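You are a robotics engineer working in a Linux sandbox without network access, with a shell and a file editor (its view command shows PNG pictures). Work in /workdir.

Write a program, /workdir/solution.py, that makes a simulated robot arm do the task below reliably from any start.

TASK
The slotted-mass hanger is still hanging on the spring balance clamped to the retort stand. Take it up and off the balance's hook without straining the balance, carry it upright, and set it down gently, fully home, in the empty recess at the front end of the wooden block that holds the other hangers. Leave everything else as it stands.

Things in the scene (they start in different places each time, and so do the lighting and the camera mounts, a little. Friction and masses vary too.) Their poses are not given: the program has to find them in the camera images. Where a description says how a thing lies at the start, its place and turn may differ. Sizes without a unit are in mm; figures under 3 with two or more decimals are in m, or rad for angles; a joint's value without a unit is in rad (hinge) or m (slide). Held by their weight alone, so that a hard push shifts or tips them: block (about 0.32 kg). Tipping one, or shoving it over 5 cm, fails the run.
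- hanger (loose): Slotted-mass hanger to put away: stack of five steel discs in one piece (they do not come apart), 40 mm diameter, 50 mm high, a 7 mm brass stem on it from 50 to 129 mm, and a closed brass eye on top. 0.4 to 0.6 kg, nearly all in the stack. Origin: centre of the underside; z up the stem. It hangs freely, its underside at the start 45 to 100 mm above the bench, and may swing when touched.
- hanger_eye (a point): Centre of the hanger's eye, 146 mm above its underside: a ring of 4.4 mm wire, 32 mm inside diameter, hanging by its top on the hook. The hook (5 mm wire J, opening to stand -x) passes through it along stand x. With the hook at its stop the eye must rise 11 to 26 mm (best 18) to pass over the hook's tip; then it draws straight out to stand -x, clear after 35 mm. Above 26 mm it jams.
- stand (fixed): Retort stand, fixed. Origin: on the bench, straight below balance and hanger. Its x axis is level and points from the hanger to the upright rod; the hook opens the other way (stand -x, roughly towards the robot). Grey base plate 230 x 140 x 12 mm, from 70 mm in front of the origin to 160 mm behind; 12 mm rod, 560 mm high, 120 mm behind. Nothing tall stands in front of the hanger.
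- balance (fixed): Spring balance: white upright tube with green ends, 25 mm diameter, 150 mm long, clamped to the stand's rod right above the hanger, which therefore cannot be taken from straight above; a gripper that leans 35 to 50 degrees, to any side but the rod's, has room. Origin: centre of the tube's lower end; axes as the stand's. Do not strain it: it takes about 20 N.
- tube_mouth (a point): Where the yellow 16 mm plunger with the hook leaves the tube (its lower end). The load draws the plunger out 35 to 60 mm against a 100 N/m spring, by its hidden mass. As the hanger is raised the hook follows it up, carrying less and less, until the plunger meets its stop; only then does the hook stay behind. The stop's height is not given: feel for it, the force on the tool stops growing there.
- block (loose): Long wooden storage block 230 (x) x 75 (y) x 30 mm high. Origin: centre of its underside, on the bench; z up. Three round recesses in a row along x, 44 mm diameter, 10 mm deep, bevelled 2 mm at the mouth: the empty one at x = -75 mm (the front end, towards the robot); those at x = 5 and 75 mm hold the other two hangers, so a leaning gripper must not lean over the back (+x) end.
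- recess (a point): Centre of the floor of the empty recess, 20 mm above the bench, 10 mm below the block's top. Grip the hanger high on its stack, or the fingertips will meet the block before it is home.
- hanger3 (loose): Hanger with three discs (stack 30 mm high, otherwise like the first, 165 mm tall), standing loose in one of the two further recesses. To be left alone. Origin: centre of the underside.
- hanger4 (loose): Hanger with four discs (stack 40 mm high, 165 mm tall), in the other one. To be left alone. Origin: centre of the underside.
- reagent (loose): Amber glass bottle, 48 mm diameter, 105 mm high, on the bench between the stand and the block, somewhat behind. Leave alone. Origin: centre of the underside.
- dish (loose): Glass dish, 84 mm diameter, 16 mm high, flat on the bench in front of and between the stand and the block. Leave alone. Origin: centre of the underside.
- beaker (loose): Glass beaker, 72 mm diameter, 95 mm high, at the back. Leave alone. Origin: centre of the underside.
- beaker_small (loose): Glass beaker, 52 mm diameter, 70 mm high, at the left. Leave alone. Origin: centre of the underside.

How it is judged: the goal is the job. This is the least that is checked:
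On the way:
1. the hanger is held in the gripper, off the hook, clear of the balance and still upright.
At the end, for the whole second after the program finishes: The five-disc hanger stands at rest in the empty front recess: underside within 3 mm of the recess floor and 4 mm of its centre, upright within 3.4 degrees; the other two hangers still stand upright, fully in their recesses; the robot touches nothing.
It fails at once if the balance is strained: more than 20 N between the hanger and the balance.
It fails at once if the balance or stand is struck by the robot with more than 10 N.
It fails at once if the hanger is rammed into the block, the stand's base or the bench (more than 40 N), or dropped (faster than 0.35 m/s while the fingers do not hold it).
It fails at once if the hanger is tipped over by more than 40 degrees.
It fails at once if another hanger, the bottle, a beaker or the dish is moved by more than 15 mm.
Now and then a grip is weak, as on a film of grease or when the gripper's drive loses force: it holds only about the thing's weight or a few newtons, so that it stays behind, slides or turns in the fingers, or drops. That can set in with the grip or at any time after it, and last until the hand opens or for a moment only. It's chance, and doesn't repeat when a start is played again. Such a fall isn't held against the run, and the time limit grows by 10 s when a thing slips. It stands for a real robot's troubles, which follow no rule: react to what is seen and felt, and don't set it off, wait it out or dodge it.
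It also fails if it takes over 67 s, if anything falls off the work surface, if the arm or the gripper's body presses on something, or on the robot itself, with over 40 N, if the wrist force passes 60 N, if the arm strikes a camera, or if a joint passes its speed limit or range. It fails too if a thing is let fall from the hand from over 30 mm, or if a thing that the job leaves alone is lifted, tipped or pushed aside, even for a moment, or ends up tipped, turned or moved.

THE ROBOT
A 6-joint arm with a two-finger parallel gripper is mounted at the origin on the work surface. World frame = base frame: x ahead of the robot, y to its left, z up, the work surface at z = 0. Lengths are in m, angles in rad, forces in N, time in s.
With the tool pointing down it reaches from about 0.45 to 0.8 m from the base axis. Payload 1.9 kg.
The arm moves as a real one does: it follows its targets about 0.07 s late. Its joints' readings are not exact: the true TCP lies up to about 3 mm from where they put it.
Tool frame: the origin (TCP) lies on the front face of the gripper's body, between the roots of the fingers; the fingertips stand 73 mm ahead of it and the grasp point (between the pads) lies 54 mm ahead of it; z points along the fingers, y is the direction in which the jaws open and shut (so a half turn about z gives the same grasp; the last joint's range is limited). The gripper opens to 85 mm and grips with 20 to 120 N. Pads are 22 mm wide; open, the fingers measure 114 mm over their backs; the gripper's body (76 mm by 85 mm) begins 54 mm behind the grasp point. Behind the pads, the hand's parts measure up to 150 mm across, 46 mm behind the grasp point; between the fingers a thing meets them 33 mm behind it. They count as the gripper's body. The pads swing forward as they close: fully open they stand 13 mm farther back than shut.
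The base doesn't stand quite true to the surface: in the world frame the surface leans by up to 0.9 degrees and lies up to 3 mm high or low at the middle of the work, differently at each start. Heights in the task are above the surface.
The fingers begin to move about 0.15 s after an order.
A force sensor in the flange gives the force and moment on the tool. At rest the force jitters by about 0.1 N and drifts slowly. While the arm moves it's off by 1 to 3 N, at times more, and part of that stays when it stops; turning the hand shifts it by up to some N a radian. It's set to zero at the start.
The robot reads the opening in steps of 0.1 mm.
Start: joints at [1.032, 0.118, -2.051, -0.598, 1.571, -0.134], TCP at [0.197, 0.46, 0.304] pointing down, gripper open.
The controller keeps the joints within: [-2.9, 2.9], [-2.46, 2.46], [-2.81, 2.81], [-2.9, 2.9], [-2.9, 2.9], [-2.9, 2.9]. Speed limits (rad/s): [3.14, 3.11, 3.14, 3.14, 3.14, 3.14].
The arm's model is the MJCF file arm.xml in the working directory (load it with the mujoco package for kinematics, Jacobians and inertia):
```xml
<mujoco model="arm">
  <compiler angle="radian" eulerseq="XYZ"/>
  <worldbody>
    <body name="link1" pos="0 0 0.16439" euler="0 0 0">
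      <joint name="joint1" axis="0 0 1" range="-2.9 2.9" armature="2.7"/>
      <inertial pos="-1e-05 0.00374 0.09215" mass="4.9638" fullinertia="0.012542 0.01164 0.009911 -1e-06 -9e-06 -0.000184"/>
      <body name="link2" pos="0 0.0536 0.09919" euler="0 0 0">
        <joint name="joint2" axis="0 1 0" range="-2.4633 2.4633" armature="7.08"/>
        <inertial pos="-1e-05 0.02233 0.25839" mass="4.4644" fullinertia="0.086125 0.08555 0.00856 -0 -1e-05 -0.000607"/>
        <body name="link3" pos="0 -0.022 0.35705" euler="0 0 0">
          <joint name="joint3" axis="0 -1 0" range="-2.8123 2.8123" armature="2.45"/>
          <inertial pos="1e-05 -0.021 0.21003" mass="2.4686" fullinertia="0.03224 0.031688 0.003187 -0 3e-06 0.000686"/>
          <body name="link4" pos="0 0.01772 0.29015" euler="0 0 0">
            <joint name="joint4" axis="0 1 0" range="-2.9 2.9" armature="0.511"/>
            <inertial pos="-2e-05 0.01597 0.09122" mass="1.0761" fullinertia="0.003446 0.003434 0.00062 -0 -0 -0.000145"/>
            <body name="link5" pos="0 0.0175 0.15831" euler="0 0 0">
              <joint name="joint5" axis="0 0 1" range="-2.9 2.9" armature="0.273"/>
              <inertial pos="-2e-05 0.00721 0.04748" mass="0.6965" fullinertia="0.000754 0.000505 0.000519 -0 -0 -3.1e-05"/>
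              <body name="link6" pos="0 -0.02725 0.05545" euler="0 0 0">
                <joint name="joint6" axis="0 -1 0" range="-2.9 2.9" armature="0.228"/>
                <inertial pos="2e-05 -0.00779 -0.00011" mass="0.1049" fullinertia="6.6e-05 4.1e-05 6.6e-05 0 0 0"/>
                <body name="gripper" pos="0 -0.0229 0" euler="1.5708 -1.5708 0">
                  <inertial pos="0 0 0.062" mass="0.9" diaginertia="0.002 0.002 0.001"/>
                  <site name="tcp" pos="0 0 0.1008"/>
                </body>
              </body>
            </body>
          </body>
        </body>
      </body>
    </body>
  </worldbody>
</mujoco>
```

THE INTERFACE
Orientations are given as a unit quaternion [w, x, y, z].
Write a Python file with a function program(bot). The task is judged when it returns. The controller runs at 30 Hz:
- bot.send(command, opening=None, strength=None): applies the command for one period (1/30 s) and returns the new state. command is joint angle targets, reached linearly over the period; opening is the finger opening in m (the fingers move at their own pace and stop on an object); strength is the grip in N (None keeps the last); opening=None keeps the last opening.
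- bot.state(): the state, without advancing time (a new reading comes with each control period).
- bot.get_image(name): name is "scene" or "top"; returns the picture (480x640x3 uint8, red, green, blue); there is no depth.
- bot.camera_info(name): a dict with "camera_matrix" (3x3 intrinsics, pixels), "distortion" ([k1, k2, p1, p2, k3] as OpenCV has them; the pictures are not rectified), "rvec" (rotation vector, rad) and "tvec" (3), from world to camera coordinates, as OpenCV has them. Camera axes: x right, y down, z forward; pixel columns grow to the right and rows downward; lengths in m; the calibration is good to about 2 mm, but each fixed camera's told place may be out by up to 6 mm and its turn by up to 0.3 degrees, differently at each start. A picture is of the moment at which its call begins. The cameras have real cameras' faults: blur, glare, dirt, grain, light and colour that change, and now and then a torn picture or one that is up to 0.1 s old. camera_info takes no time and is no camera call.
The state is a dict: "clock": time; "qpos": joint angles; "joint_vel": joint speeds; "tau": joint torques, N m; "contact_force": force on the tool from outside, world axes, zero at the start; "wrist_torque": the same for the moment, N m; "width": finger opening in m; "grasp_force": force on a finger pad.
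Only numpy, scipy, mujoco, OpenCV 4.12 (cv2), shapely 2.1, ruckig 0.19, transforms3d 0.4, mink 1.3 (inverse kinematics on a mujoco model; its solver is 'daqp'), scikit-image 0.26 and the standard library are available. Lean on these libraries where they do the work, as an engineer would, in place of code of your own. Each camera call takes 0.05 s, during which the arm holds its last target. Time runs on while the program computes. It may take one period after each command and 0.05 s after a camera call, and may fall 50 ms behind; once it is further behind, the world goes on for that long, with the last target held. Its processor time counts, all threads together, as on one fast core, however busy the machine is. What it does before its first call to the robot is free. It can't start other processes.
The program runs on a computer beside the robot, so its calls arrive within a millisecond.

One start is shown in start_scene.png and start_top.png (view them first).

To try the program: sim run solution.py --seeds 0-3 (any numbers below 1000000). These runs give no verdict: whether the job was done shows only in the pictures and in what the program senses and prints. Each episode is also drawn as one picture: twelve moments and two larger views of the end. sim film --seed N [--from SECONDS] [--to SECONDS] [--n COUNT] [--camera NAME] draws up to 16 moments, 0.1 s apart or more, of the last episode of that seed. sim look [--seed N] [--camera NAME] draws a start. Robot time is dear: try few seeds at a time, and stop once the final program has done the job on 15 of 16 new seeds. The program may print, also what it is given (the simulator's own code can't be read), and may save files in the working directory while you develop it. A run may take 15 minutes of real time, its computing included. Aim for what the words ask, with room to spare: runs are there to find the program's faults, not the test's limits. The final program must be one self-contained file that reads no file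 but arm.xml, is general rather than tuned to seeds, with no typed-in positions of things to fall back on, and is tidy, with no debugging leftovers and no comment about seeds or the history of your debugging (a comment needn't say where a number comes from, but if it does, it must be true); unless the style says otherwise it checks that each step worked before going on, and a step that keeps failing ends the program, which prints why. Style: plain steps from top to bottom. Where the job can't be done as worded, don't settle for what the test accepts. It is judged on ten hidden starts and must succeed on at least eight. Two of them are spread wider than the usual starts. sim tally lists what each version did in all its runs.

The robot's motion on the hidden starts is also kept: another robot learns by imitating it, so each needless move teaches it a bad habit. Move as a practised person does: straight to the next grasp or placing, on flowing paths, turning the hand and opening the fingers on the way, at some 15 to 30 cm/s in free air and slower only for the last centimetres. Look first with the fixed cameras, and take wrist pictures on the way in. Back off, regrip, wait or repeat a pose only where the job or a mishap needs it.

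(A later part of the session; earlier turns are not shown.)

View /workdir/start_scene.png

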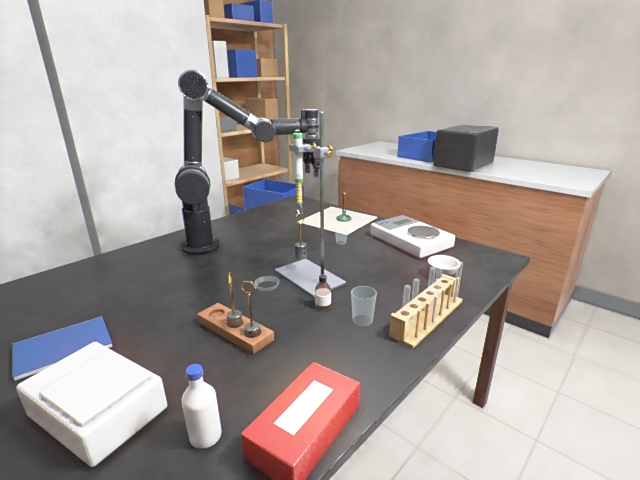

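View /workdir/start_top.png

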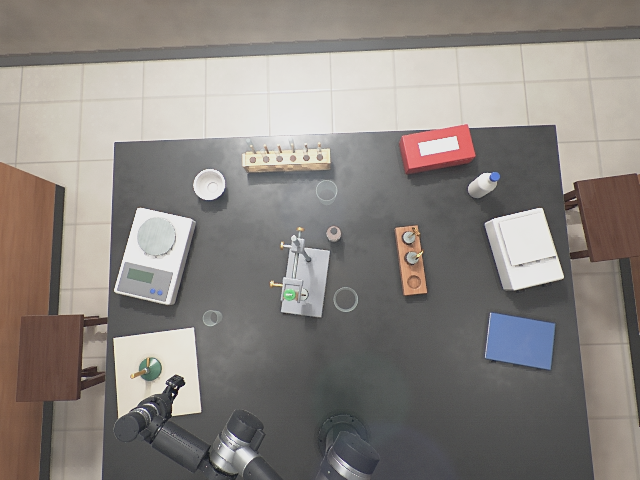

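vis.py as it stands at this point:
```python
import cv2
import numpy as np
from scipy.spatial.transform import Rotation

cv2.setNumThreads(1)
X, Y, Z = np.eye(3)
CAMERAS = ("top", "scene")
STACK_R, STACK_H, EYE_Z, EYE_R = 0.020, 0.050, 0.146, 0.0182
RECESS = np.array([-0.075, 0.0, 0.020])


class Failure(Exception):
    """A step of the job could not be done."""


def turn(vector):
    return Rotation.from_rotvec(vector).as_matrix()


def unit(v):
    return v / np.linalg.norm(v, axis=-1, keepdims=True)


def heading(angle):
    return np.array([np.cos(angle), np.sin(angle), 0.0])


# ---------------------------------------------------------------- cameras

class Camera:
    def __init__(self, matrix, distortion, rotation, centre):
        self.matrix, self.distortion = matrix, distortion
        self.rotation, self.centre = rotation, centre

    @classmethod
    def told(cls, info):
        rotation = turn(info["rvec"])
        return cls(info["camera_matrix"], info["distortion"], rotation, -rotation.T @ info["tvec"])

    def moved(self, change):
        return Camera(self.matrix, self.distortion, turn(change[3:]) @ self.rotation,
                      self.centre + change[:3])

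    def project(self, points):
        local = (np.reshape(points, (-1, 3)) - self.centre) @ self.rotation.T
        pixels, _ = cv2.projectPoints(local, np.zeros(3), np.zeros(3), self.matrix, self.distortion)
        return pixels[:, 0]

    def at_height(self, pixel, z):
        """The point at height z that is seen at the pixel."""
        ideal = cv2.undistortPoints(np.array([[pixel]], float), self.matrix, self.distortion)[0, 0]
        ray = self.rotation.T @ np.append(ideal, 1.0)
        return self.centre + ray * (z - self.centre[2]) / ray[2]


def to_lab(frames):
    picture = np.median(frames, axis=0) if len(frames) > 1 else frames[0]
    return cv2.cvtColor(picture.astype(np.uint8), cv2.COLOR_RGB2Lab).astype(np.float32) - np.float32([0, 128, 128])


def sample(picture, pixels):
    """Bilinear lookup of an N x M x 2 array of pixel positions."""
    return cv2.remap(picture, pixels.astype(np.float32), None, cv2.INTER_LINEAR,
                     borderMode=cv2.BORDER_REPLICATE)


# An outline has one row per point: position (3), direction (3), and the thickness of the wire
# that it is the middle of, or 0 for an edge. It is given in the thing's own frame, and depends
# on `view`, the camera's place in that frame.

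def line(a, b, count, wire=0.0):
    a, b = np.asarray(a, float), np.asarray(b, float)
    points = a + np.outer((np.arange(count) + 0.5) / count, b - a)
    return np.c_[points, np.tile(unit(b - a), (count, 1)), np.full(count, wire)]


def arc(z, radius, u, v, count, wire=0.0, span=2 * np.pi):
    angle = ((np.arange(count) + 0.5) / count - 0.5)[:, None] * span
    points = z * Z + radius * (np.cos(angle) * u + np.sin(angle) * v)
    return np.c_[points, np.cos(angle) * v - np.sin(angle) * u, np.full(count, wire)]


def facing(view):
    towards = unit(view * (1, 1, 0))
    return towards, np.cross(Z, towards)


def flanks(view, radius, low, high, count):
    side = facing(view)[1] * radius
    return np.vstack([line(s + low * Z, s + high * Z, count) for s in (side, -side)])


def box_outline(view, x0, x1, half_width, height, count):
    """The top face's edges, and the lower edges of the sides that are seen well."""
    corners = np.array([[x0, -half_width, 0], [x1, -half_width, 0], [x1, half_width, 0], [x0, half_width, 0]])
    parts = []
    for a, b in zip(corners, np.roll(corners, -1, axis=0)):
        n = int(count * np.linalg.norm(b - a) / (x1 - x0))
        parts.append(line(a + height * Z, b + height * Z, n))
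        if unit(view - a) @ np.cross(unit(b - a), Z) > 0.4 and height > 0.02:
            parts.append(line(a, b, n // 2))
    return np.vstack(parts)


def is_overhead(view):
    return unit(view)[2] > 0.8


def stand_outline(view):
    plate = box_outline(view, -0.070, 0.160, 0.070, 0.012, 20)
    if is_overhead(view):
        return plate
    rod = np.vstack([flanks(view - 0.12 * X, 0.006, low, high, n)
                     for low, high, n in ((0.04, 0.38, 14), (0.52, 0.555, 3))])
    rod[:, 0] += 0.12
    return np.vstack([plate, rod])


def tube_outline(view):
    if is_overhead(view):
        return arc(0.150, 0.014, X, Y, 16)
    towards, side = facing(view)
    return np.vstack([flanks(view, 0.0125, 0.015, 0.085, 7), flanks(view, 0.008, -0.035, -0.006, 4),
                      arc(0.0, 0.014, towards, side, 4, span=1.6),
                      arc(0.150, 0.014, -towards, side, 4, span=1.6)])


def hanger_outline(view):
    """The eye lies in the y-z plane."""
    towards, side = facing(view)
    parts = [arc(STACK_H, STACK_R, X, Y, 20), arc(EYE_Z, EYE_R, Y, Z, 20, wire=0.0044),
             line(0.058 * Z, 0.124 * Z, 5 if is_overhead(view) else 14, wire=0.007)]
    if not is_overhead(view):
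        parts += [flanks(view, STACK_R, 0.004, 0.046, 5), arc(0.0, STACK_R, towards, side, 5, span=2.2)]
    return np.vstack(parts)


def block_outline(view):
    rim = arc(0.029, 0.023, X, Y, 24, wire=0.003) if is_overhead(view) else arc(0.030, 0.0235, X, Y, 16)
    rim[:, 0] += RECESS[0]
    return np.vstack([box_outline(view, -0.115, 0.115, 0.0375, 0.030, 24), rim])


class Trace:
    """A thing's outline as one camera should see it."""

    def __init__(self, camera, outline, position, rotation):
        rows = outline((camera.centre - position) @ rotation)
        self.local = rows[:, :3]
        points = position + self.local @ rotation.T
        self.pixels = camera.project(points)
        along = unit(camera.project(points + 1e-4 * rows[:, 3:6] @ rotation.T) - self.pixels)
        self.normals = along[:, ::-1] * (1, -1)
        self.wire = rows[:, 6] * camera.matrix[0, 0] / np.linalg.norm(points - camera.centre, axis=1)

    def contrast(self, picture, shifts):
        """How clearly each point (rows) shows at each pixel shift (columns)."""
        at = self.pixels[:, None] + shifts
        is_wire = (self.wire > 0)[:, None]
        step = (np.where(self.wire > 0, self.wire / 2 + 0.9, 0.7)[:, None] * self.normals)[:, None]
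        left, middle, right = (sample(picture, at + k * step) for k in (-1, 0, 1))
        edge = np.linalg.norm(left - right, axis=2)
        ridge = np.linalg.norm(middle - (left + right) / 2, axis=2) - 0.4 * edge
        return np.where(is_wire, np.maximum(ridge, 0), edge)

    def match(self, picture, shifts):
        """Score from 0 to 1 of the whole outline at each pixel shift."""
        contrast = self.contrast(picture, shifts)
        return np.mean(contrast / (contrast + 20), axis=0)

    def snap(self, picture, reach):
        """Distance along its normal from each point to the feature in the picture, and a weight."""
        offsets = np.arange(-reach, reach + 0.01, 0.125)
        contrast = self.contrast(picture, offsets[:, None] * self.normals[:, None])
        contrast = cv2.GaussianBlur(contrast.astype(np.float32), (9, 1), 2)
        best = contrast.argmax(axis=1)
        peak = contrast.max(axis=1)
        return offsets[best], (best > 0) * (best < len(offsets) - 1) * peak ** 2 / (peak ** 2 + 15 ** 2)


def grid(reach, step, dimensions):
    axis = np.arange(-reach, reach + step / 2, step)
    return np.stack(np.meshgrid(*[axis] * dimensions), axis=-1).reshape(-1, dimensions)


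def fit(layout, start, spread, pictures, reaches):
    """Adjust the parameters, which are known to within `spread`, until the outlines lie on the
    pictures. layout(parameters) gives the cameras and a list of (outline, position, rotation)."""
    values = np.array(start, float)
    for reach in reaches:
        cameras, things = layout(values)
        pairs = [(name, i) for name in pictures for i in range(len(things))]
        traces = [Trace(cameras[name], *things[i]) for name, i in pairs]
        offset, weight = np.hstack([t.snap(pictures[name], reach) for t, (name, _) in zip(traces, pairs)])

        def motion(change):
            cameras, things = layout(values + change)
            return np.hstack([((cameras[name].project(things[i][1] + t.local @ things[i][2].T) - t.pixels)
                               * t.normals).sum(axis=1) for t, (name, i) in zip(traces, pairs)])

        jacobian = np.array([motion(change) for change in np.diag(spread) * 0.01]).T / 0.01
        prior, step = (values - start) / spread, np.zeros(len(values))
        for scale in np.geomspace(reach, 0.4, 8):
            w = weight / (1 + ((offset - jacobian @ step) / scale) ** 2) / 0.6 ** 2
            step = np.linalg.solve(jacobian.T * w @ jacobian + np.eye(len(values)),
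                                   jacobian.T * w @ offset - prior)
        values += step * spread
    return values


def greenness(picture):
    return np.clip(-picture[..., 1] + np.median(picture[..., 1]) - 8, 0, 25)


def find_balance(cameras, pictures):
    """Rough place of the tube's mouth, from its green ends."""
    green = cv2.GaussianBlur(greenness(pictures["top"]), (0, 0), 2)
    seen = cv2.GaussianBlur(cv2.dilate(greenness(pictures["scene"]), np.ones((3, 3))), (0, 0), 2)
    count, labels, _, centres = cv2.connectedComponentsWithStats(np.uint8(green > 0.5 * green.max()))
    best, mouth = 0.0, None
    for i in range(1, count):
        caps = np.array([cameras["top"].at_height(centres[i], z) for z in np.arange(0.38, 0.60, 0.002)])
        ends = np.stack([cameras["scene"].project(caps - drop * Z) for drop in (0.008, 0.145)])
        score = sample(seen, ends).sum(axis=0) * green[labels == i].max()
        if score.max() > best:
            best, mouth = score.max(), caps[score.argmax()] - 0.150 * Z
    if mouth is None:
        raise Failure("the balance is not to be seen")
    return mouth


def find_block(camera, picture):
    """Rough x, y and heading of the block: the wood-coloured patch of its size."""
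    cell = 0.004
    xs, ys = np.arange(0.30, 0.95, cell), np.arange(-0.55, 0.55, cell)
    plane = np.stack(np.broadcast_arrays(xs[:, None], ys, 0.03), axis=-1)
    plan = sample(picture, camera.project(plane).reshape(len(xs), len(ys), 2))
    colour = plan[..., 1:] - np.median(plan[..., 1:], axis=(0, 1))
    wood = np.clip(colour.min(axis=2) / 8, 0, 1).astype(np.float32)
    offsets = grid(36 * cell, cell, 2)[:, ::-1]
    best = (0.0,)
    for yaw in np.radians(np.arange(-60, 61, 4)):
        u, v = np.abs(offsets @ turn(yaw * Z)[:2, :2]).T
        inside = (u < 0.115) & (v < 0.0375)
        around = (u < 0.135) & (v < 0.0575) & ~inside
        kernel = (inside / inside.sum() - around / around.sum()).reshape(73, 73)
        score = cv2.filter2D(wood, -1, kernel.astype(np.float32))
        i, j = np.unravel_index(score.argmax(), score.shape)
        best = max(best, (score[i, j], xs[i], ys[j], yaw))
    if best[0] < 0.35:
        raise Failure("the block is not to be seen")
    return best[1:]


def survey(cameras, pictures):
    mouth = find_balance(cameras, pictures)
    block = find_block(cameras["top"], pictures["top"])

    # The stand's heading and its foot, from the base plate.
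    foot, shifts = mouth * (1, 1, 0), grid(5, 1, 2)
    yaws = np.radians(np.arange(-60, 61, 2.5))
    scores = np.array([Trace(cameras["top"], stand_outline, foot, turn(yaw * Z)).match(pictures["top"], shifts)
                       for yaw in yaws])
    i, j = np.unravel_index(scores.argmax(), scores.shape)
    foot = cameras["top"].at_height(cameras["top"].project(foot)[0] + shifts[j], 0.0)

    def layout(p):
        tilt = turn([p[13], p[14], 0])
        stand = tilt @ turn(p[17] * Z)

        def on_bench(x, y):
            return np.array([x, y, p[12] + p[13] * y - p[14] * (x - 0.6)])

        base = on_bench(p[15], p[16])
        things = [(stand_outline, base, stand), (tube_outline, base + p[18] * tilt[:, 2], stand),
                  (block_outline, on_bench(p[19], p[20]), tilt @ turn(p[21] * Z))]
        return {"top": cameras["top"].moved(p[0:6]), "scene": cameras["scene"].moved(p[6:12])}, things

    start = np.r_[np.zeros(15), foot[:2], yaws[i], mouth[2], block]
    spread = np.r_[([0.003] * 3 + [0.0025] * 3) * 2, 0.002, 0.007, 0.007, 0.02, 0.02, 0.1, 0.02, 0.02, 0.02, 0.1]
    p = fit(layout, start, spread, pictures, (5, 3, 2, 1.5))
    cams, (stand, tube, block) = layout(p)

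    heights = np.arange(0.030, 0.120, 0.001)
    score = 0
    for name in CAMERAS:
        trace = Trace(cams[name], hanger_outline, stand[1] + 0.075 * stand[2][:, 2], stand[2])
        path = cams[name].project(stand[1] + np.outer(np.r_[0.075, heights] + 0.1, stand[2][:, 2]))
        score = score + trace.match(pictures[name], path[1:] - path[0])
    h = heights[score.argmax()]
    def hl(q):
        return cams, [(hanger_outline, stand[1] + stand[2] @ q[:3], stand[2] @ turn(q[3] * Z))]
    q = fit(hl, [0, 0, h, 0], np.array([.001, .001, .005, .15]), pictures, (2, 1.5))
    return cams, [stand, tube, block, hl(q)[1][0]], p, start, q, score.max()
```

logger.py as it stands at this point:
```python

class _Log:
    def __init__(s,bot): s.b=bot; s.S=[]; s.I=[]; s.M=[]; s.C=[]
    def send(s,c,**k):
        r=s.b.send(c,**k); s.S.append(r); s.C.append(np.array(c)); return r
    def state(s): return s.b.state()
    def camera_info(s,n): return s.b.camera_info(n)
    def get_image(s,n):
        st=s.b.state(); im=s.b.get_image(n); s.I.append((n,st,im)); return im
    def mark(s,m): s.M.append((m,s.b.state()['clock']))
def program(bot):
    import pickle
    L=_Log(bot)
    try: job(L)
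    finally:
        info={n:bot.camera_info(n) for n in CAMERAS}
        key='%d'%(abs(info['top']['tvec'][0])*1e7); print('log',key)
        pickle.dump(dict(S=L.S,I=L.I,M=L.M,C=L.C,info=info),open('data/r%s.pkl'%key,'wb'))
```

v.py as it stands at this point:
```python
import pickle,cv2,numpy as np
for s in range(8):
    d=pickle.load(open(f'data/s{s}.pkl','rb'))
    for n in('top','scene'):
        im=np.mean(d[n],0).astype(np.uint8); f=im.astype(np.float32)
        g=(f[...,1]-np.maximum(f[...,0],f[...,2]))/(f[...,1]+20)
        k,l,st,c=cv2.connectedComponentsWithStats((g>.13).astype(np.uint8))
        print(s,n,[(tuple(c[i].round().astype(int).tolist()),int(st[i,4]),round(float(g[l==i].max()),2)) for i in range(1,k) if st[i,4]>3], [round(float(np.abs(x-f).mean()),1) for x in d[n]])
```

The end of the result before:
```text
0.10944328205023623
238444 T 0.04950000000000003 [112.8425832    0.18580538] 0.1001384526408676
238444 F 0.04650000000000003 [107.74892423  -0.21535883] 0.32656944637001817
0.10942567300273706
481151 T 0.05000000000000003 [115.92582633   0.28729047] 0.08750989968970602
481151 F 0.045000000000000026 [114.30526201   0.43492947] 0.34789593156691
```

```bash
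cd /workdir; cat > solution.py <<'E'
"""Take the slotted-mass hanger off the spring balance and stand it in the block's empty recess.

Things are found by fitting their outlines to the pictures of both fixed cameras. The cameras'
told places are some millimetres out, so the held hanger is measured again just above the recess,
where that error cancels. The steps of the job are in program(), at the end of the file.
"""
from collections import deque, namedtuple

import cv2
import mink
import mujoco
import numpy as np
from scipy.interpolate import BSpline
from scipy.ndimage import gaussian_filter1d
from scipy.spatial.transform import Rotation

X, Y, Z = np.eye(3)
DT = 1 / 30
CAMERAS = ("top", "scene")

STACK_RADIUS, STACK_HEIGHT = 0.020, 0.050
EYE_RADIUS, EYE_HEIGHT = 0.0182, 0.146
RECESS = np.array([-0.075, 0.0, 0.020])  # centre of its floor, in the block's frame
SPRING = 100.0                           # N/m
OVER_STOP = 0.018                        # rise from the plunger's stop that clears the hook's tip

LEAN = np.radians(45)                    # of the hand, from upright
SWING = np.radians(62)                   # of that lean, from towards the base to sideways
GRIP_HEIGHT = 0.039                      # of the grasp point above the hanger's underside
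CARRY_HEIGHT = 0.135                     # of the hanger's underside: clears the bottle
HOVER_HEIGHT = 0.035                     # of the hanger's underside above the recess floor
LIGHT_GRIP, FIRM_GRIP = 20, 50           # N
GOOD_MATCH = 0.62                        # least score at which the hanger counts as seen
ATTEMPTS = 4

Pose = namedtuple("Pose", "position rotation")
Layout = namedtuple("Layout", "stand block hanger travel")


class Failure(Exception):
    """The job cannot go on."""


class Mishap(Exception):
    """A step went wrong, and the hanger has to be taken afresh."""


def turn(vector):
    return Rotation.from_rotvec(vector).as_matrix()


def unit(vector):
    return vector / np.linalg.norm(vector, axis=-1, keepdims=True)


def level(vector):
    return vector * (1, 1, 0)


def grid(reach, step):
    """All points, `step` apart, within plus and minus `reach` along each axis."""
    axes = [np.arange(-r, r + step / 2, step) for r in reach]
    return np.stack(np.meshgrid(*axes), axis=-1).reshape(-1, len(axes))


# ------------------------------------------------------------------------------------ outlines
# An outline has a row for each of its points: position (3), direction (3), and the thickness of
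# the wire that it runs along, or 0 for an edge. It is given in the thing's own frame, and depends
# on `view`, the camera's place in that frame.

def line(a, b, count, wire=0.0):
    points = a + np.outer((np.arange(count) + 0.5) / count, b - a)
    return np.c_[points, np.tile(unit(b - a), (count, 1)), np.full(count, wire)]


def arc(centre, radius, u, v, count, wire=0.0, span=2 * np.pi):
    angle = ((np.arange(count) + 0.5) / count - 0.5)[:, None] * span
    points = centre + radius * (np.cos(angle) * u + np.sin(angle) * v)
    return np.c_[points, np.cos(angle) * v - np.sin(angle) * u, np.full(count, wire)]


def flanks(view, foot, radius, height, count):
    """The two sides of an upright cylinder."""
    side = radius * unit(np.cross(Z, view - foot))
    return np.vstack([line(foot + s, foot + s + height * Z, count) for s in (side, -side)])


def rectangle(front, back, half_width, z):
    corners = np.array([[front, -half_width, z], [back, -half_width, z],
                        [back, half_width, z], [front, half_width, z]])
    return np.vstack([line(a, b, round(np.linalg.norm(b - a) / 0.010))
                      for a, b in zip(corners, np.roll(corners, -1, axis=0))])


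def is_overhead(view):
    return unit(view)[2] > 0.8


def stand_outline(view):
    parts = [rectangle(-0.070, 0.160, 0.070, 0.012)]
    if not is_overhead(view):
        parts += [flanks(view, 0.120 * X + 0.04 * Z, 0.006, 0.34, 14),  # the rod
                  flanks(view, 0.360 * Z, 0.0125, 0.05, 5)]             # the balance's tube
    return np.vstack(parts)


def block_outline(view):
    # From above, the rim of the recess shows as a dark ring.
    rim = arc(RECESS + 0.010 * Z, 0.023, X, Y, 20, wire=0.003 if is_overhead(view) else 0.0)
    return np.vstack([rectangle(-0.115, 0.115, 0.0375, 0.030), rim])


def hanger_outline(view):
    """The eye lies in the y-z plane."""
    parts = [arc(STACK_HEIGHT * Z, STACK_RADIUS, X, Y, 20),
             arc(EYE_HEIGHT * Z, EYE_RADIUS, Y, Z, 20, wire=0.0044),
             line(0.058 * Z, 0.124 * Z, 5 if is_overhead(view) else 14, wire=0.007)]
    if not is_overhead(view):
        near = unit(level(view))
        parts += [flanks(view, 0.004 * Z, STACK_RADIUS, 0.042, 5),
                  arc(0 * Z, STACK_RADIUS, near, np.cross(Z, near), 5, span=2.2)]
    return np.vstack(parts)


# ------------------------------------------------------------------------------------- seeing

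class Camera:
    def __init__(self, info, correction=np.zeros(6)):
        """`correction` shifts (3) and turns (3) the camera from its told place."""
        self.info = info
        self.lens = info["camera_matrix"], info["distortion"]
        self.centre = correction[:3] - turn(info["rvec"]).T @ info["tvec"]
        self.rotation = turn(correction[3:]) @ turn(info["rvec"])

    def project(self, points):
        local = (np.reshape(points, (-1, 3)) - self.centre) @ self.rotation.T
        return cv2.projectPoints(local, np.zeros(3), np.zeros(3), *self.lens)[0][:, 0]

    def at_height(self, pixel, z):
        """The point at height z that is seen at the pixel."""
        ideal = cv2.undistortPoints(np.array([[pixel]], float), *self.lens)[0, 0]
        ray = self.rotation.T @ np.append(ideal, 1.0)
        return self.centre + ray * (z - self.centre[2]) / ray[2]


def look(bot):
    """A Lab picture from each camera: the median of three, against grain and torn frames."""
    rounds = [[bot.get_image(name) for name in CAMERAS] for _ in range(3)]
    pictures = {}
    for name, (a, b, c) in zip(CAMERAS, zip(*rounds)):
        median = np.clip(c, np.minimum(a, b), np.maximum(a, b))
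        pictures[name] = cv2.cvtColor(median, cv2.COLOR_RGB2Lab).astype(np.float32)
    return pictures


def sample(picture, pixels):
    """The picture's values at an N x M x 2 array of pixel positions."""
    return cv2.remap(picture, pixels.astype(np.float32), None, cv2.INTER_LINEAR,
                     borderMode=cv2.BORDER_REPLICATE)


def greenness(picture):
    return np.clip(np.median(picture[::8, ::8, 1]) - picture[..., 1] - 6, 0, 25)


class Trace:
    """A thing's outline as one camera should see it."""

    def __init__(self, camera, outline, pose):
        rows = outline((camera.centre - pose.position) @ pose.rotation)
        self.local = rows[:, :3]
        points = pose.position + self.local @ pose.rotation.T
        self.pixels = camera.project(points)
        along = unit(camera.project(points + 1e-4 * rows[:, 3:6] @ pose.rotation.T) - self.pixels)
        self.normals = along[:, ::-1] * (1, -1)
        self.wire = rows[:, 6:] * camera.lens[0][0, 0] / np.linalg.norm(pose.position - camera.centre)

    def contrast(self, picture, shifts):
        """How clearly each point (rows) shows at each pixel shift (columns)."""
        across = np.where(self.wire > 0, self.wire / 2 + 0.9, 0.7) * self.normals
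        left, middle, right = (sample(picture, (self.pixels + k * across)[:, None] + shifts)
                               for k in (-1, 0, 1))
        edge = np.linalg.norm(left - right, axis=2)
        ridge = np.linalg.norm(middle - (left + right) / 2, axis=2) - 0.4 * edge
        return np.where(self.wire > 0, np.maximum(ridge, 0), edge)

    def match(self, picture, shifts):
        """The whole outline's score, from 0 to 1, at each pixel shift."""
        contrast = self.contrast(picture, shifts)
        return np.mean(contrast / (contrast + 20), axis=0)

    def snap(self, picture, reach):
        """For each point, how many pixels along its normal it really lies, and how surely."""
        offsets = np.arange(-reach, reach + 0.01, 0.125)
        contrast = self.contrast(picture, offsets[:, None] * self.normals[:, None])
        contrast = gaussian_filter1d(contrast, 2, axis=1)
        offset, peak = offsets[contrast.argmax(axis=1)], contrast.max(axis=1)
        return offset, (np.abs(offset) < reach) * peak ** 2 / (peak ** 2 + 15 ** 2)

    def shift_to(self, camera, pose):
        """How many pixels along its normal each point moves for another camera place and pose."""
        pixels = camera.project(pose.position + self.local @ pose.rotation.T)
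        return np.sum((pixels - self.pixels) * self.normals, axis=1)


def fit(model, outlines, start, spread, pictures, reaches):
    """Adjust parameters, known to within `spread`, until the outlines lie on the pictures.

    model(parameters) gives the cameras and a pose for each outline. There is one round of robust
    least squares for each of `reaches`, the number of pixels within which edges are sought.
    """
    values = np.array(start, float)
    pairs = [(name, i) for name in CAMERAS for i in range(len(outlines))]
    for reach in reaches:
        cameras, poses = model(values)
        traces = {(name, i): Trace(cameras[name], outlines[i], poses[i]) for name, i in pairs}
        offset, trust = np.hstack([traces[name, i].snap(pictures[name], reach) for name, i in pairs])
        slopes = np.array([
            np.hstack([traces[name, i].shift_to(cameras[name], poses[i]) for name, i in pairs])
            for cameras, poses in map(model, values + 0.01 * np.diag(spread))]) / 0.01
        step = np.zeros(len(values))
        for scale in np.geomspace(reach, 0.4, 8):
            weight = trust / (1 + ((offset - step @ slopes) / scale) ** 2) / 0.6 ** 2
            step = np.linalg.solve(slopes * weight @ slopes.T + np.eye(len(values)),
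                                   slopes * weight @ offset - (values - start) / spread)
        values += step * spread
    return model(values)


def locate_hanger(cameras, pictures, guesses, reach=(0.010, 0.010, 0.010), before=None):
    """The hanger's pose within `reach` of one of the guessed poses, and its score (0 to 2).

    What was already there in the pictures `before` is not taken for the hanger.
    """
    moves = grid(reach, 0.002)
    best_score, best = -np.inf, None
    for guess in guesses:
        score = 0
        for name, camera in cameras.items():
            ends = camera.project(guess.position + 0.1 * Z + 0.01 * np.array([0 * Z, X, Y, Z]))
            shifts = moves @ (ends[1:] - ends[0]) / 0.01
            span = np.ceil(np.abs(shifts).max(axis=0))
            trace = Trace(camera, hanger_outline, guess)
            table = trace.match(pictures[name], grid(span, 1))
            if before:
                table -= trace.match(before[name], grid(span, 1))
            table = table.reshape(int(2 * span[1] + 1), -1).astype(np.float32)
            score = score + sample(table, (shifts + span)[None])[0]
        if score.max() > best_score:
            best_score, best = score.max(), Pose(guess.position + moves[score.argmax()], guess.rotation)

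    def model(p):
        return cameras, [Pose(best.position + p[:3], turn(p[3:]) @ best.rotation)]

    spread = np.array([0.004, 0.004, 0.004, 0.025, 0.025, 0.15])
    _, (pose,) = fit(model, [hanger_outline], np.zeros(6), spread, pictures, (2, 1.5))
    score = sum(Trace(camera, hanger_outline, pose).match(pictures[name], np.zeros((1, 2)))[0]
                for name, camera in cameras.items())
    return pose, score


def find_stand(cameras, pictures):
    """Rough x, y and heading of the stand."""
    # The balance's cap is a green spot from above whose ray meets two green ends in the side view.
    above = cv2.GaussianBlur(greenness(pictures["top"]), (0, 0), 2)
    aside = cv2.GaussianBlur(cv2.dilate(greenness(pictures["scene"]), np.ones((3, 3))), (0, 0), 2)
    count, labels, _, spots = cv2.connectedComponentsWithStats(np.uint8(above > 0.5 * above.max()))
    best_score, foot = 0.0, None
    for i in range(1, count):
        caps = np.linspace(*(cameras["top"].at_height(spots[i], z) for z in (0.40, 0.58)), 90)
        ends = np.stack([cameras["scene"].project(caps - drop * Z) for drop in (0.008, 0.145)])
        score = sample(aside, ends).sum(axis=0) * above[labels == i].max()
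        if score.max() > best_score:
            best_score, foot = score.max(), level(caps[score.argmax()])
    if foot is None:
        raise Failure("the balance is not to be seen")

    # The base plate below it gives the heading.
    top, shifts, yaws = cameras["top"], grid((5, 5), 1), np.radians(np.arange(-60, 61, 2.5))
    scores = np.array([Trace(top, stand_outline, Pose(foot, turn(yaw * Z))).match(pictures["top"], shifts)
                       for yaw in yaws])
    i, j = np.unravel_index(scores.argmax(), scores.shape)
    return (*top.at_height(top.project(foot)[0] + shifts[j], 0.0)[:2], yaws[i])


def find_block(camera, picture):
    """Rough x, y and heading of the block: the wood-coloured patch of its size within reach."""
    cell = 0.004
    xs, ys = np.arange(0.25, 1.0, cell), np.arange(-0.6, 0.6, cell)
    plane = np.stack(np.broadcast_arrays(xs[:, None], ys, 0.030), axis=-1)
    colour = sample(picture, camera.project(plane).reshape(len(xs), len(ys), 2))[..., 1:]
    wood = np.clip((colour - np.median(colour, axis=(0, 1))).min(axis=2) / 8, 0, 1)
    offsets = grid((36, 36), 1)[:, ::-1] * cell
    found = []
    for yaw in np.radians(np.arange(-60, 61, 4)):
        u, v = np.abs(offsets @ turn(yaw * Z)[:2, :2]).T
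        inside = (u < 0.115) & (v < 0.0375)
        around = (u < 0.135) & (v < 0.0575) & ~inside
        score = cv2.filter2D(wood, -1, (inside / inside.sum() - around / around.sum()).reshape(73, 73))
        i, j = np.unravel_index(score.argmax(), score.shape)
        found.append((score[i, j], xs[i], ys[j], yaw))
    score, *place = max(found)
    if score < 0.35:
        raise Failure("the block is not to be seen")
    return place


def plunger_travel(camera, picture, hanger):
    """How far the plunger looks drawn out, from the heights of the tube's two green ends."""
    ends_at_no_load = (0.221, 0.361)  # above the hanger's underside, measured from pictures
    travels = np.arange(0.025, 0.070, 0.0005)
    face = hanger.position + 0.011 * unit(level(camera.centre - hanger.position))
    ends = np.stack([camera.project(face + np.outer(end + travels, hanger.rotation[:, 2]))
                     for end in ends_at_no_load])
    return travels[sample(cv2.GaussianBlur(greenness(picture), (0, 0), 1.5), ends).sum(axis=0).argmax()]


def survey(cameras, pictures):
    """Find the things, and correct the cameras' places so that the two views agree."""
    def model(p):
        height, tilt = p[12], np.array([p[13], p[14], 0.0])
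        poses = [Pose(np.array([x, y, height + tilt[0] * y - tilt[1] * (x - 0.6)]),
                      turn(tilt) @ turn(yaw * Z)) for x, y, yaw in (p[15:18], p[18:21])]
        return {"top": Camera(cameras["top"].info, p[:6]),
                "scene": Camera(cameras["scene"].info, p[6:12])}, poses

    # Parameters: two camera corrections, the bench's height and tilt, the stand, the block.
    start = np.r_[np.zeros(15), find_stand(cameras, pictures), find_block(cameras["top"], pictures["top"])]
    spread = np.r_[([0.003] * 3 + [0.0025] * 3) * 2, 0.002, 0.007, 0.007, [0.02, 0.02, 0.1] * 2]
    corrected, (stand, block) = fit(model, [stand_outline, block_outline], start, spread, pictures,
                                    (5, 3, 2, 1.5))

    guess = Pose(stand.position + 0.073 * stand.rotation[:, 2], stand.rotation)
    hanger, score = locate_hanger(corrected, pictures, [guess], (0.002, 0.002, 0.044))
    if score < GOOD_MATCH:
        raise Failure("no hanger is to be seen on the balance")
    return corrected, Layout(stand, block, hanger, plunger_travel(corrected["scene"], pictures["scene"], hanger))


# ------------------------------------------------------------------------------------- moving

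def plan_path(points, speed, slow_start=0.0, acceleration=0.5):
    """Positions, one per control period, along the smooth curve that the points steer.

    Also gives the share of the way done at each. The first `slow_start` metres are taken slowly.
    """
    degree = min(3, len(points) - 1)
    knots = np.r_[[0] * degree, np.linspace(0, 1, len(points) - degree + 1), [1] * degree]
    curve = BSpline(knots, np.array(points), degree)(np.linspace(0, 1, 300))
    steps = np.maximum(np.linalg.norm(np.diff(curve, axis=0), axis=1), 1e-9)
    way = np.r_[0, np.cumsum(steps)]
    bend = np.linalg.norm(np.diff(np.diff(curve, axis=0) / steps[:, None], axis=0), axis=1) / steps[1:]
    limit = np.r_[0, np.minimum(speed, np.sqrt(2 * acceleration / (bend + 1e-6))), 0]
    limit[way < slow_start] = np.minimum(limit[way < slow_start], 0.08)
    speeds = np.sqrt(np.min(limit ** 2 + 2 * acceleration * np.abs(way[:, None] - way), axis=1))
    times = np.r_[0, np.cumsum(2 * steps / (speeds[:-1] + speeds[1:]))]
    done = np.interp(np.arange(-3 * DT, times[-1] + 4 * DT, DT), times, way)
    done = gaussian_filter1d(done, 1.5, mode="nearest", radius=3)[1:]
    return np.transpose([np.interp(done, way, axis) for axis in curve.T]), done / way[-1]


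class Arm:
    """Moves the grasp point; `position` and `rotation` are its last ordered pose."""

    def __init__(self):
        model = mujoco.MjModel.from_xml_path("arm.xml")
        model.site("tcp").pos[2] += 0.054
        self.ordered, self.actual = mink.Configuration(model), mink.Configuration(model)
        self.task = mink.FrameTask("tcp", "site", position_cost=1.0, orientation_cost=0.3)
        self.limits = [mink.ConfigurationLimit(model),
                       mink.VelocityLimit(model, {f"joint{i}": 1.2 for i in range(1, 7)})]
        self.forces = deque(maxlen=8)

    def connect(self, bot):
        self.bot, self.state = bot, bot.state()
        self.ordered.update(self.state["qpos"])
        self.position, self.rotation = self.pose()

    def pose(self, frame="tcp", kind="site"):
        """Where the joints' readings put the grasp point, or another frame."""
        self.actual.update(self.state["qpos"])
        pose = self.actual.get_transform_frame_to_world(frame, kind)
        return Pose(pose.translation(), pose.rotation().as_matrix())

    def look(self):
        pictures = look(self.bot)
        self.state = self.bot.state()
        return pictures

    def step(self, move=0.0, **fingers):
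        """One control period, in which the ordered position shifts by `move`."""
        self.position = self.position + move
        self.task.set_target(mink.SE3.from_rotation_and_translation(
            mink.SO3.from_matrix(self.rotation), self.position))
        for _ in range(2):
            velocity = mink.solve_ik(self.ordered, [self.task], DT, "daqp", 1e-6, limits=self.limits)
            self.ordered.integrate_inplace(velocity, DT)
        if np.linalg.norm(self.task.compute_error(self.ordered)[:3]) > 0.01:
            raise Failure("the way leads out of the arm's reach")
        self.state = self.bot.send(self.ordered.q, **fingers)
        self.forces.append(self.state["contact_force"])

    def wait(self, seconds, **fingers):
        for _ in range(round(seconds / DT)):
            self.step(**fingers)

    def glide(self, points, rotation=None, speed=0.28, slow_start=0.0, watch=None, **fingers):
        """Flow along the points to the last, turning to `rotation` well before getting there."""
        first = self.rotation
        swing = Rotation.from_matrix((first if rotation is None else rotation) @ first.T).as_rotvec()
        positions, shares = plan_path([self.position, *points], speed, slow_start)
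        if np.linalg.norm(swing) > 0.8 * len(shares) * DT or shares[-1] < 1e-3:
            raise Failure("the hand would have to turn too fast")
        self.forces.clear()
        for position, share in zip(positions, np.minimum(shares / 0.85, 1)):
            self.rotation = turn(swing * share ** 2 * (3 - 2 * share)) @ first
            self.step(position - self.position, **fingers)
            if watch:
                watch()
            if np.linalg.norm(self.forces[-1] - self.forces[0]) > 15:
                raise Failure("the hand has run into something")

    def holds_stack(self):
        return abs(self.state["width"] - 2 * STACK_RADIUS) < 0.006

    def carrying(self, hanger):
        """The hanger's pose in the hand's frame."""
        hand = self.pose()
        return Pose((hanger.position - hand.position) @ hand.rotation, hand.rotation.T @ hanger.rotation)

    def carried(self, hold):
        """Where the hanger is if it still has that pose in the hand."""
        hand = self.pose()
        return Pose(hand.position + hand.rotation @ hold.position, hand.rotation @ hold.rotation)


def leaning(point, side):
    """The hand's rotation for a hanger at the point, leaning to the left (+1) or right (-1).

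    Leaning straight towards the base would put the fourth joint on the bench.
    """
    back = turn(-side * SWING * Z) @ -unit(level(point))
    fingers, jaws = -np.sin(LEAN) * back - np.cos(LEAN) * Z, -side * np.cross(Z, back)
    return np.c_[np.cross(jaws, fingers), jaws, fingers]


# -------------------------------------------------------------------------------------- steps

def reach_for(arm, grasp, side):
    """Bring the open hand to the grasp point, coming in along the fingers."""
    rotation = leaning(grasp, side)
    points = [grasp - back * rotation[:, 2] for back in (0.09, 0.04, 0.0)]
    if np.linalg.norm(level(grasp - arm.position)) > 0.2:
        # Stay high, and on the near side of the stand and the block.
        outside = level(grasp - 0.17 * rotation[:, 2] - 0.04 * unit(level(grasp)))
        points = [outside + max(arm.position[2], points[0][2]) * Z] + points
    elif np.linalg.norm(np.cross(grasp - arm.position, rotation[:, 2])) < 0.03:
        points = [grasp]
    arm.glide(points, rotation, opening=0.085)


def grip(arm, cameras, hanger):
    """Close lightly on the stack, and return the hanger's pose in the hand."""
    for _ in range(round(1.2 / DT)):
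        arm.step(opening=0.0, strength=LIGHT_GRIP)
        if arm.state["width"] < 2 * STACK_RADIUS + 0.002:
            break
    arm.wait(0.1)
    seen, score = locate_hanger(cameras, arm.look(), [hanger], (0.012, 0.012, 0.006))
    if not arm.holds_stack():
        raise Mishap("the fingers missed the stack")
    return arm.carrying(seen if score > GOOD_MATCH else hanger)


def felt_stop(rises, loads):
    """The rise at which the load on the hand stopped growing with the spring's rate."""
    rises, loads = np.array(rises), np.array(loads)
    late = rises > 0.010  # before that, the eye still rubs on the hook
    if rises[-1] < 0.025:
        return rises[-1]
    stops = np.arange(0.020, rises[-1], 0.0005)
    misfit = np.var(loads[late] - SPRING * np.minimum(rises[late], stops[:, None]), axis=1)
    return stops[misfit.argmin()]


def lift_over_hook(arm, layout, hold):
    """Centre the eye on the hook, and raise it to OVER_STOP above where the hook stays behind."""
    start, held, up = arm.position, arm.carried(hold), layout.stand.rotation[:, 2]
    off_centre = level(held.position + EYE_HEIGHT * held.rotation[:, 2]
                       - layout.hanger.position - EYE_HEIGHT * layout.hanger.rotation[:, 2])
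    # With the hand leaning, the wrist's moment tells the load with less noise than its force does.
    lever = np.cross(arm.pose().position - arm.pose("link6", "body").position, -up)
    lifted = held.position[2] - layout.hanger.position[2] - arm.pose().position[2]
    rises, loads, rise, speed, goal = [], [], 0.0, 0.0, 1.0
    while rise < goal - 0.0003:
        speed = min(0.05, speed + 0.3 * DT, np.sqrt(2 * 0.25 * (goal - rise)))
        rise += speed * DT
        target = start + rise * up - min(rise / 0.010, 1) * off_centre
        arm.step(target - arm.position, strength=FIRM_GRIP if rise > 0.005 else LIGHT_GRIP)
        rises.append(arm.pose().position[2] + lifted)
        loads.append(arm.state["wrist_torque"] @ lever / (lever @ lever))
        if not arm.holds_stack():
            raise Mishap("the hanger slid out of the fingers")
        if loads[-1] - loads[0] > SPRING * layout.travel + 4:
            raise Mishap("the eye jammed on the hook")
        stop = min(felt_stop(rises, loads), layout.travel + 0.006)
        goal = stop + OVER_STOP - (start[2] + lifted)
    arm.wait(0.1)
    return stop


def check_lift(arm, cameras, hold, layout, stop):
    """See that the hanger has come up with the hand."""
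    expected = arm.carried(hold)
    guess = Pose(expected.position - 0.010 * Z, expected.rotation)
    seen, score = locate_hanger(cameras, arm.look(), [guess], (0.004, 0.004, 0.016))
    slid = expected.position[2] - seen.position[2] if score > GOOD_MATCH else 0.0
    print(f"stop felt at {1000 * stop:.0f} mm, seen at {1000 * layout.travel:.0f} mm")
    if not arm.holds_stack() or slid > 0.005 or stop < layout.travel - 0.010:
        raise Mishap("the hanger stayed behind")


def carry(arm, layout, hold, side, on_hook):
    """Draw the hanger clear of the balance and bring it to just above the recess."""
    start, at_rest = arm.position, np.mean(arm.forces, axis=0)
    hanger, front = arm.carried(hold).position, -layout.block.rotation[:, 0]
    recess = layout.block.position + layout.block.rotation @ RECESS
    rotation = leaning(recess, side)
    hover = recess + HOVER_HEIGHT * Z - rotation @ hold.position
    height = start[2] + CARRY_HEIGHT - hanger[2]

    out = -layout.stand.rotation[:, 0]
    if on_hook:
        points = [start + 0.025 * out, start + 0.050 * out, start + 0.075 * out]
    elif np.linalg.norm(level(hanger - layout.stand.position)) < 0.08:
        points = [start + 0.03 * Z, start + 0.03 * Z + 0.07 * out, start + 0.05 * Z + 0.12 * out]
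    else:
        points = [start + 0.03 * Z]
    if np.linalg.norm(level(hover - start)) > 0.08:
        # Come in from the block's front, so that the hand passes clear of the other hangers.
        inwards = unit(level(hover - points[-1]))
        height = max(height, points[-1][2])
        points += [level(points[-1] + 0.03 * inwards) + height * Z,
                   level(hover - 0.05 * inwards + 0.04 * front) + height * Z]
    points += [hover + 0.03 * Z, hover]

    def watch():
        if not arm.holds_stack():
            raise Mishap("the hanger slid out of the fingers")
        if on_hook and np.linalg.norm(arm.position - start) < 0.035 and (arm.forces[-1] - at_rest) @ out < -6:
            arm.glide([start], speed=0.08)
            raise Mishap("the eye caught on the hook")

    arm.glide(points, rotation, slow_start=0.03 if on_hook else 0.0, watch=watch, strength=FIRM_GRIP)
    arm.wait(0.1)


def set_down(arm, cameras, layout, hold):
    """Measure the held hanger against the recess, and lower it in until the floor bears it."""
    recess, up = layout.block.position + layout.block.rotation @ RECESS, layout.block.rotation[:, 2]
    for _ in range(ATTEMPTS):
        pictures, expected = arm.look(), arm.carried(hold)
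        pivot = arm.pose().position
        tilts = [turn(angle * arm.rotation[:, 1]) for angle in np.radians([0, -4, 4, -8, 8])]
        guesses = [Pose(pivot + tilt @ (expected.position - pivot) - 0.008 * Z, tilt @ expected.rotation)
                   for tilt in tilts]
        seen, score = locate_hanger(cameras, pictures, guesses, (0.012, 0.012, 0.016))
        if not arm.holds_stack():
            raise Mishap("the hanger slid out of the fingers")
        if score < GOOD_MATCH:
            continue
        hold = arm.carrying(seen)

        # Upright and centred, just above the rim.
        rotation = turn(np.cross(seen.rotation[:, 2], up)) @ arm.pose().rotation
        home = recess - rotation @ hold.position
        arm.glide([home + 0.018 * up, home + 0.014 * up], rotation, speed=0.08)

        # Down by feel, giving way sideways to the bevel.
        free = np.mean(list(arm.forces)[-4:], axis=0)
        height, bearing = 0.014, 0
        while bearing < 3 and height > -0.006:
            force = arm.state["contact_force"] - free
            speed = 0.015 * np.clip(1 - force[2] / 4, 0, 1)
            sideways = level(force) * max(0, 1 - 1.5 / np.linalg.norm(level(force)))
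            arm.step((0.002 * sideways - speed * up) * DT)
            height = (arm.pose().position - home) @ up
            bearing = bearing + 1 if force[2] > 3 and (height < 0.004 or not sideways.any()) else 0
            if not arm.holds_stack():
                raise Mishap("the hanger slid out of the fingers")
            if force[2] > 15:
                break
        print(f"set down {1000 * height:.1f} mm above the expected floor")
        if height < 0.004:
            return Pose(recess, arm.carried(hold).rotation)
        arm.glide([arm.position + 0.012 * up], speed=0.08)
        arm.wait(0.1)
    raise Failure("the hanger does not go into the recess")


def let_go(arm):
    """Open the fingers and draw the hand back along them."""
    for _ in range(round(1.0 / DT)):
        arm.step(opening=0.070)
        if arm.state["width"] > 0.060:
            break
    else:
        raise Failure("the fingers do not open")
    arm.glide([arm.position - 0.08 * arm.rotation[:, 2]], speed=0.2)


def check_home(arm, cameras, home):
    seen, score = locate_hanger(cameras, arm.look(), [home])
    error = seen.position - home.position
    print("hanger seen", np.round(1000 * error, 1), "mm from the recess floor's centre", round(score, 2))
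    if score < GOOD_MATCH or np.linalg.norm(error[:2]) > 0.005 or error[2] > 0.004:
        raise Mishap("the hanger does not stand in the recess")


def program(bot):
    cv2.setNumThreads(1)
    arm = Arm()
    arm.connect(bot)
    try:
        first_pictures = arm.look()
        cameras, layout = survey({name: Camera(bot.camera_info(name)) for name in CAMERAS}, first_pictures)
        # The hand leans towards the block, so that it never has to pass the balance.
        side = np.sign(np.cross(layout.stand.position, layout.block.position)[2])
        hanger, on_hook = layout.hanger, True
        reach_for(arm, hanger.position + GRIP_HEIGHT * Z, side)
        hold = grip(arm, cameras, hanger)
        stop = lift_over_hook(arm, layout, hold)
        check_lift(arm, cameras, hold, layout, stop)
        carry(arm, layout, hold, side, on_hook)
        home = set_down(arm, cameras, layout, hold)
        let_go(arm)
        check_home(arm, cameras, home)
    except (Failure, Mishap) as failure:
        print("stopped:", failure)
        arm.wait(1); arm.look()
E
cat > mkdev.sh <<'E'
cat ${1:-solution.py} > dev.py
cat >> dev.py <<'F'

_job=program
class _Log:
    def __init__(s,bot): s.b=bot; s.S=[]; s.I=[]; s.M=[]; s.C=[]
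    def send(s,c,**k):
        r=s.b.send(c,**k); s.S.append(r); s.C.append(np.array(c)); return r
    def state(s): return s.b.state()
    def camera_info(s,n): return s.b.camera_info(n)
    def get_image(s,n):
        st=s.b.state(); im=s.b.get_image(n); s.I.append((n,st,im)); return im
def program(bot):
    import pickle
    L=_Log(bot); g=globals()
    def wrap(n,f):
        def w(*a,**k):
            L.M.append((n[:6],bot.state()['clock'])); return f(*a,**k)
        return w
    for n in 'reach_for grip lift_over_hook check_lift carry set_down let_go check_home recover'.split():
        if n in g: g[n]=wrap(n,g[n])
    f=locate_hanger
    def loc(c,p,gs,*a,**k):
        r=f(c,p,gs,*a,**k); print('  loc',round(bot.state()['clock'],1),np.round((r[0].position-gs[0].position)*1e3,1),np.round(np.degrees(r[0].rotation[:2,2]),1),round(r[1],2)); return r
    g['locate_hanger']=loc
    try: _job(L)
    finally:
        info={n:bot.camera_info(n) for n in CAMERAS}
        key='%d'%(abs(info['top']['tvec'][0])*1e7); print('log',key)
        pickle.dump(dict(S=L.S,I=L.I,M=L.M,C=L.C,info=info),open('data/r%s.pkl'%key,'wb'))
F
E
cat > off.py <<'E'
import pickle,time,numpy as np
from solution import *
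class B:
    def __init__(s,d): s.d={n:list(d[n]) for n in CAMERAS}
    def get_image(s,n): return s.d[n].pop(0)
for s in range(8):
    d=pickle.load(open(f'data/s{s}.pkl','rb'));t=time.process_time()
    c,l=survey({n:Camera(d['info'][n]) for n in CAMERAS},look(B(d)))
    print(s,round(time.process_time()-t,2),(l.hanger.position*1e3).round(1),np.degrees(l.hanger.rotation[:2,2]).round(1),np.degrees(l.stand.rotation[:2,2]).round(1),(l.block.position*1e3).round(1),round(l.travel*1e3,1))
E
OMP_NUM_THREADS=1 python off.py
```

```text
0 0.29 [493.5 298.3  57.5] [ 1.1 -0.6] [ 0.1 -0.4] [ 5.746e+02 -1.080e+02  4.000e-01] 51.5
1 0.2 [ 636.9 -172.6   68.8] [ 1.3 -0.8] [ 0.8 -0.4] [5.714e+02 2.367e+02 1.000e-01] 52.0
2 0.19 [497.1 123.8  54.6] [ 0.1 -1. ] [-0.3 -0.6] [ 999.8 -279.7   -1.1] 56.0
3 0.18 [ 660.4 -273.8   67.5] [-1.1  0.2] [-0.6 -0.2] [461.3 258.   -1.2] 53.5
4 0.18 [670.8 130.5  77.6] [0.9 0. ] [0.6 0.1] [ 623.6 -175.2    1.6] 44.5
5 0.17 [ 456.9 -148.7   65.5] [-0.7 -0.1] [ 0.2 -0.8] [542.5 327.7   2.9] 45.5
6 0.19 [520.8 287.8  91.7] [ 0.2 -0. ] [0.5 0. ] [ 531.3 -183.2    1.6] 42.0
7 0.19 [ 602.9 -203.    63.4] [-0.6 -0.1] [-0.2 -0.7] [555.8 301.4   4.1] 49.0
```

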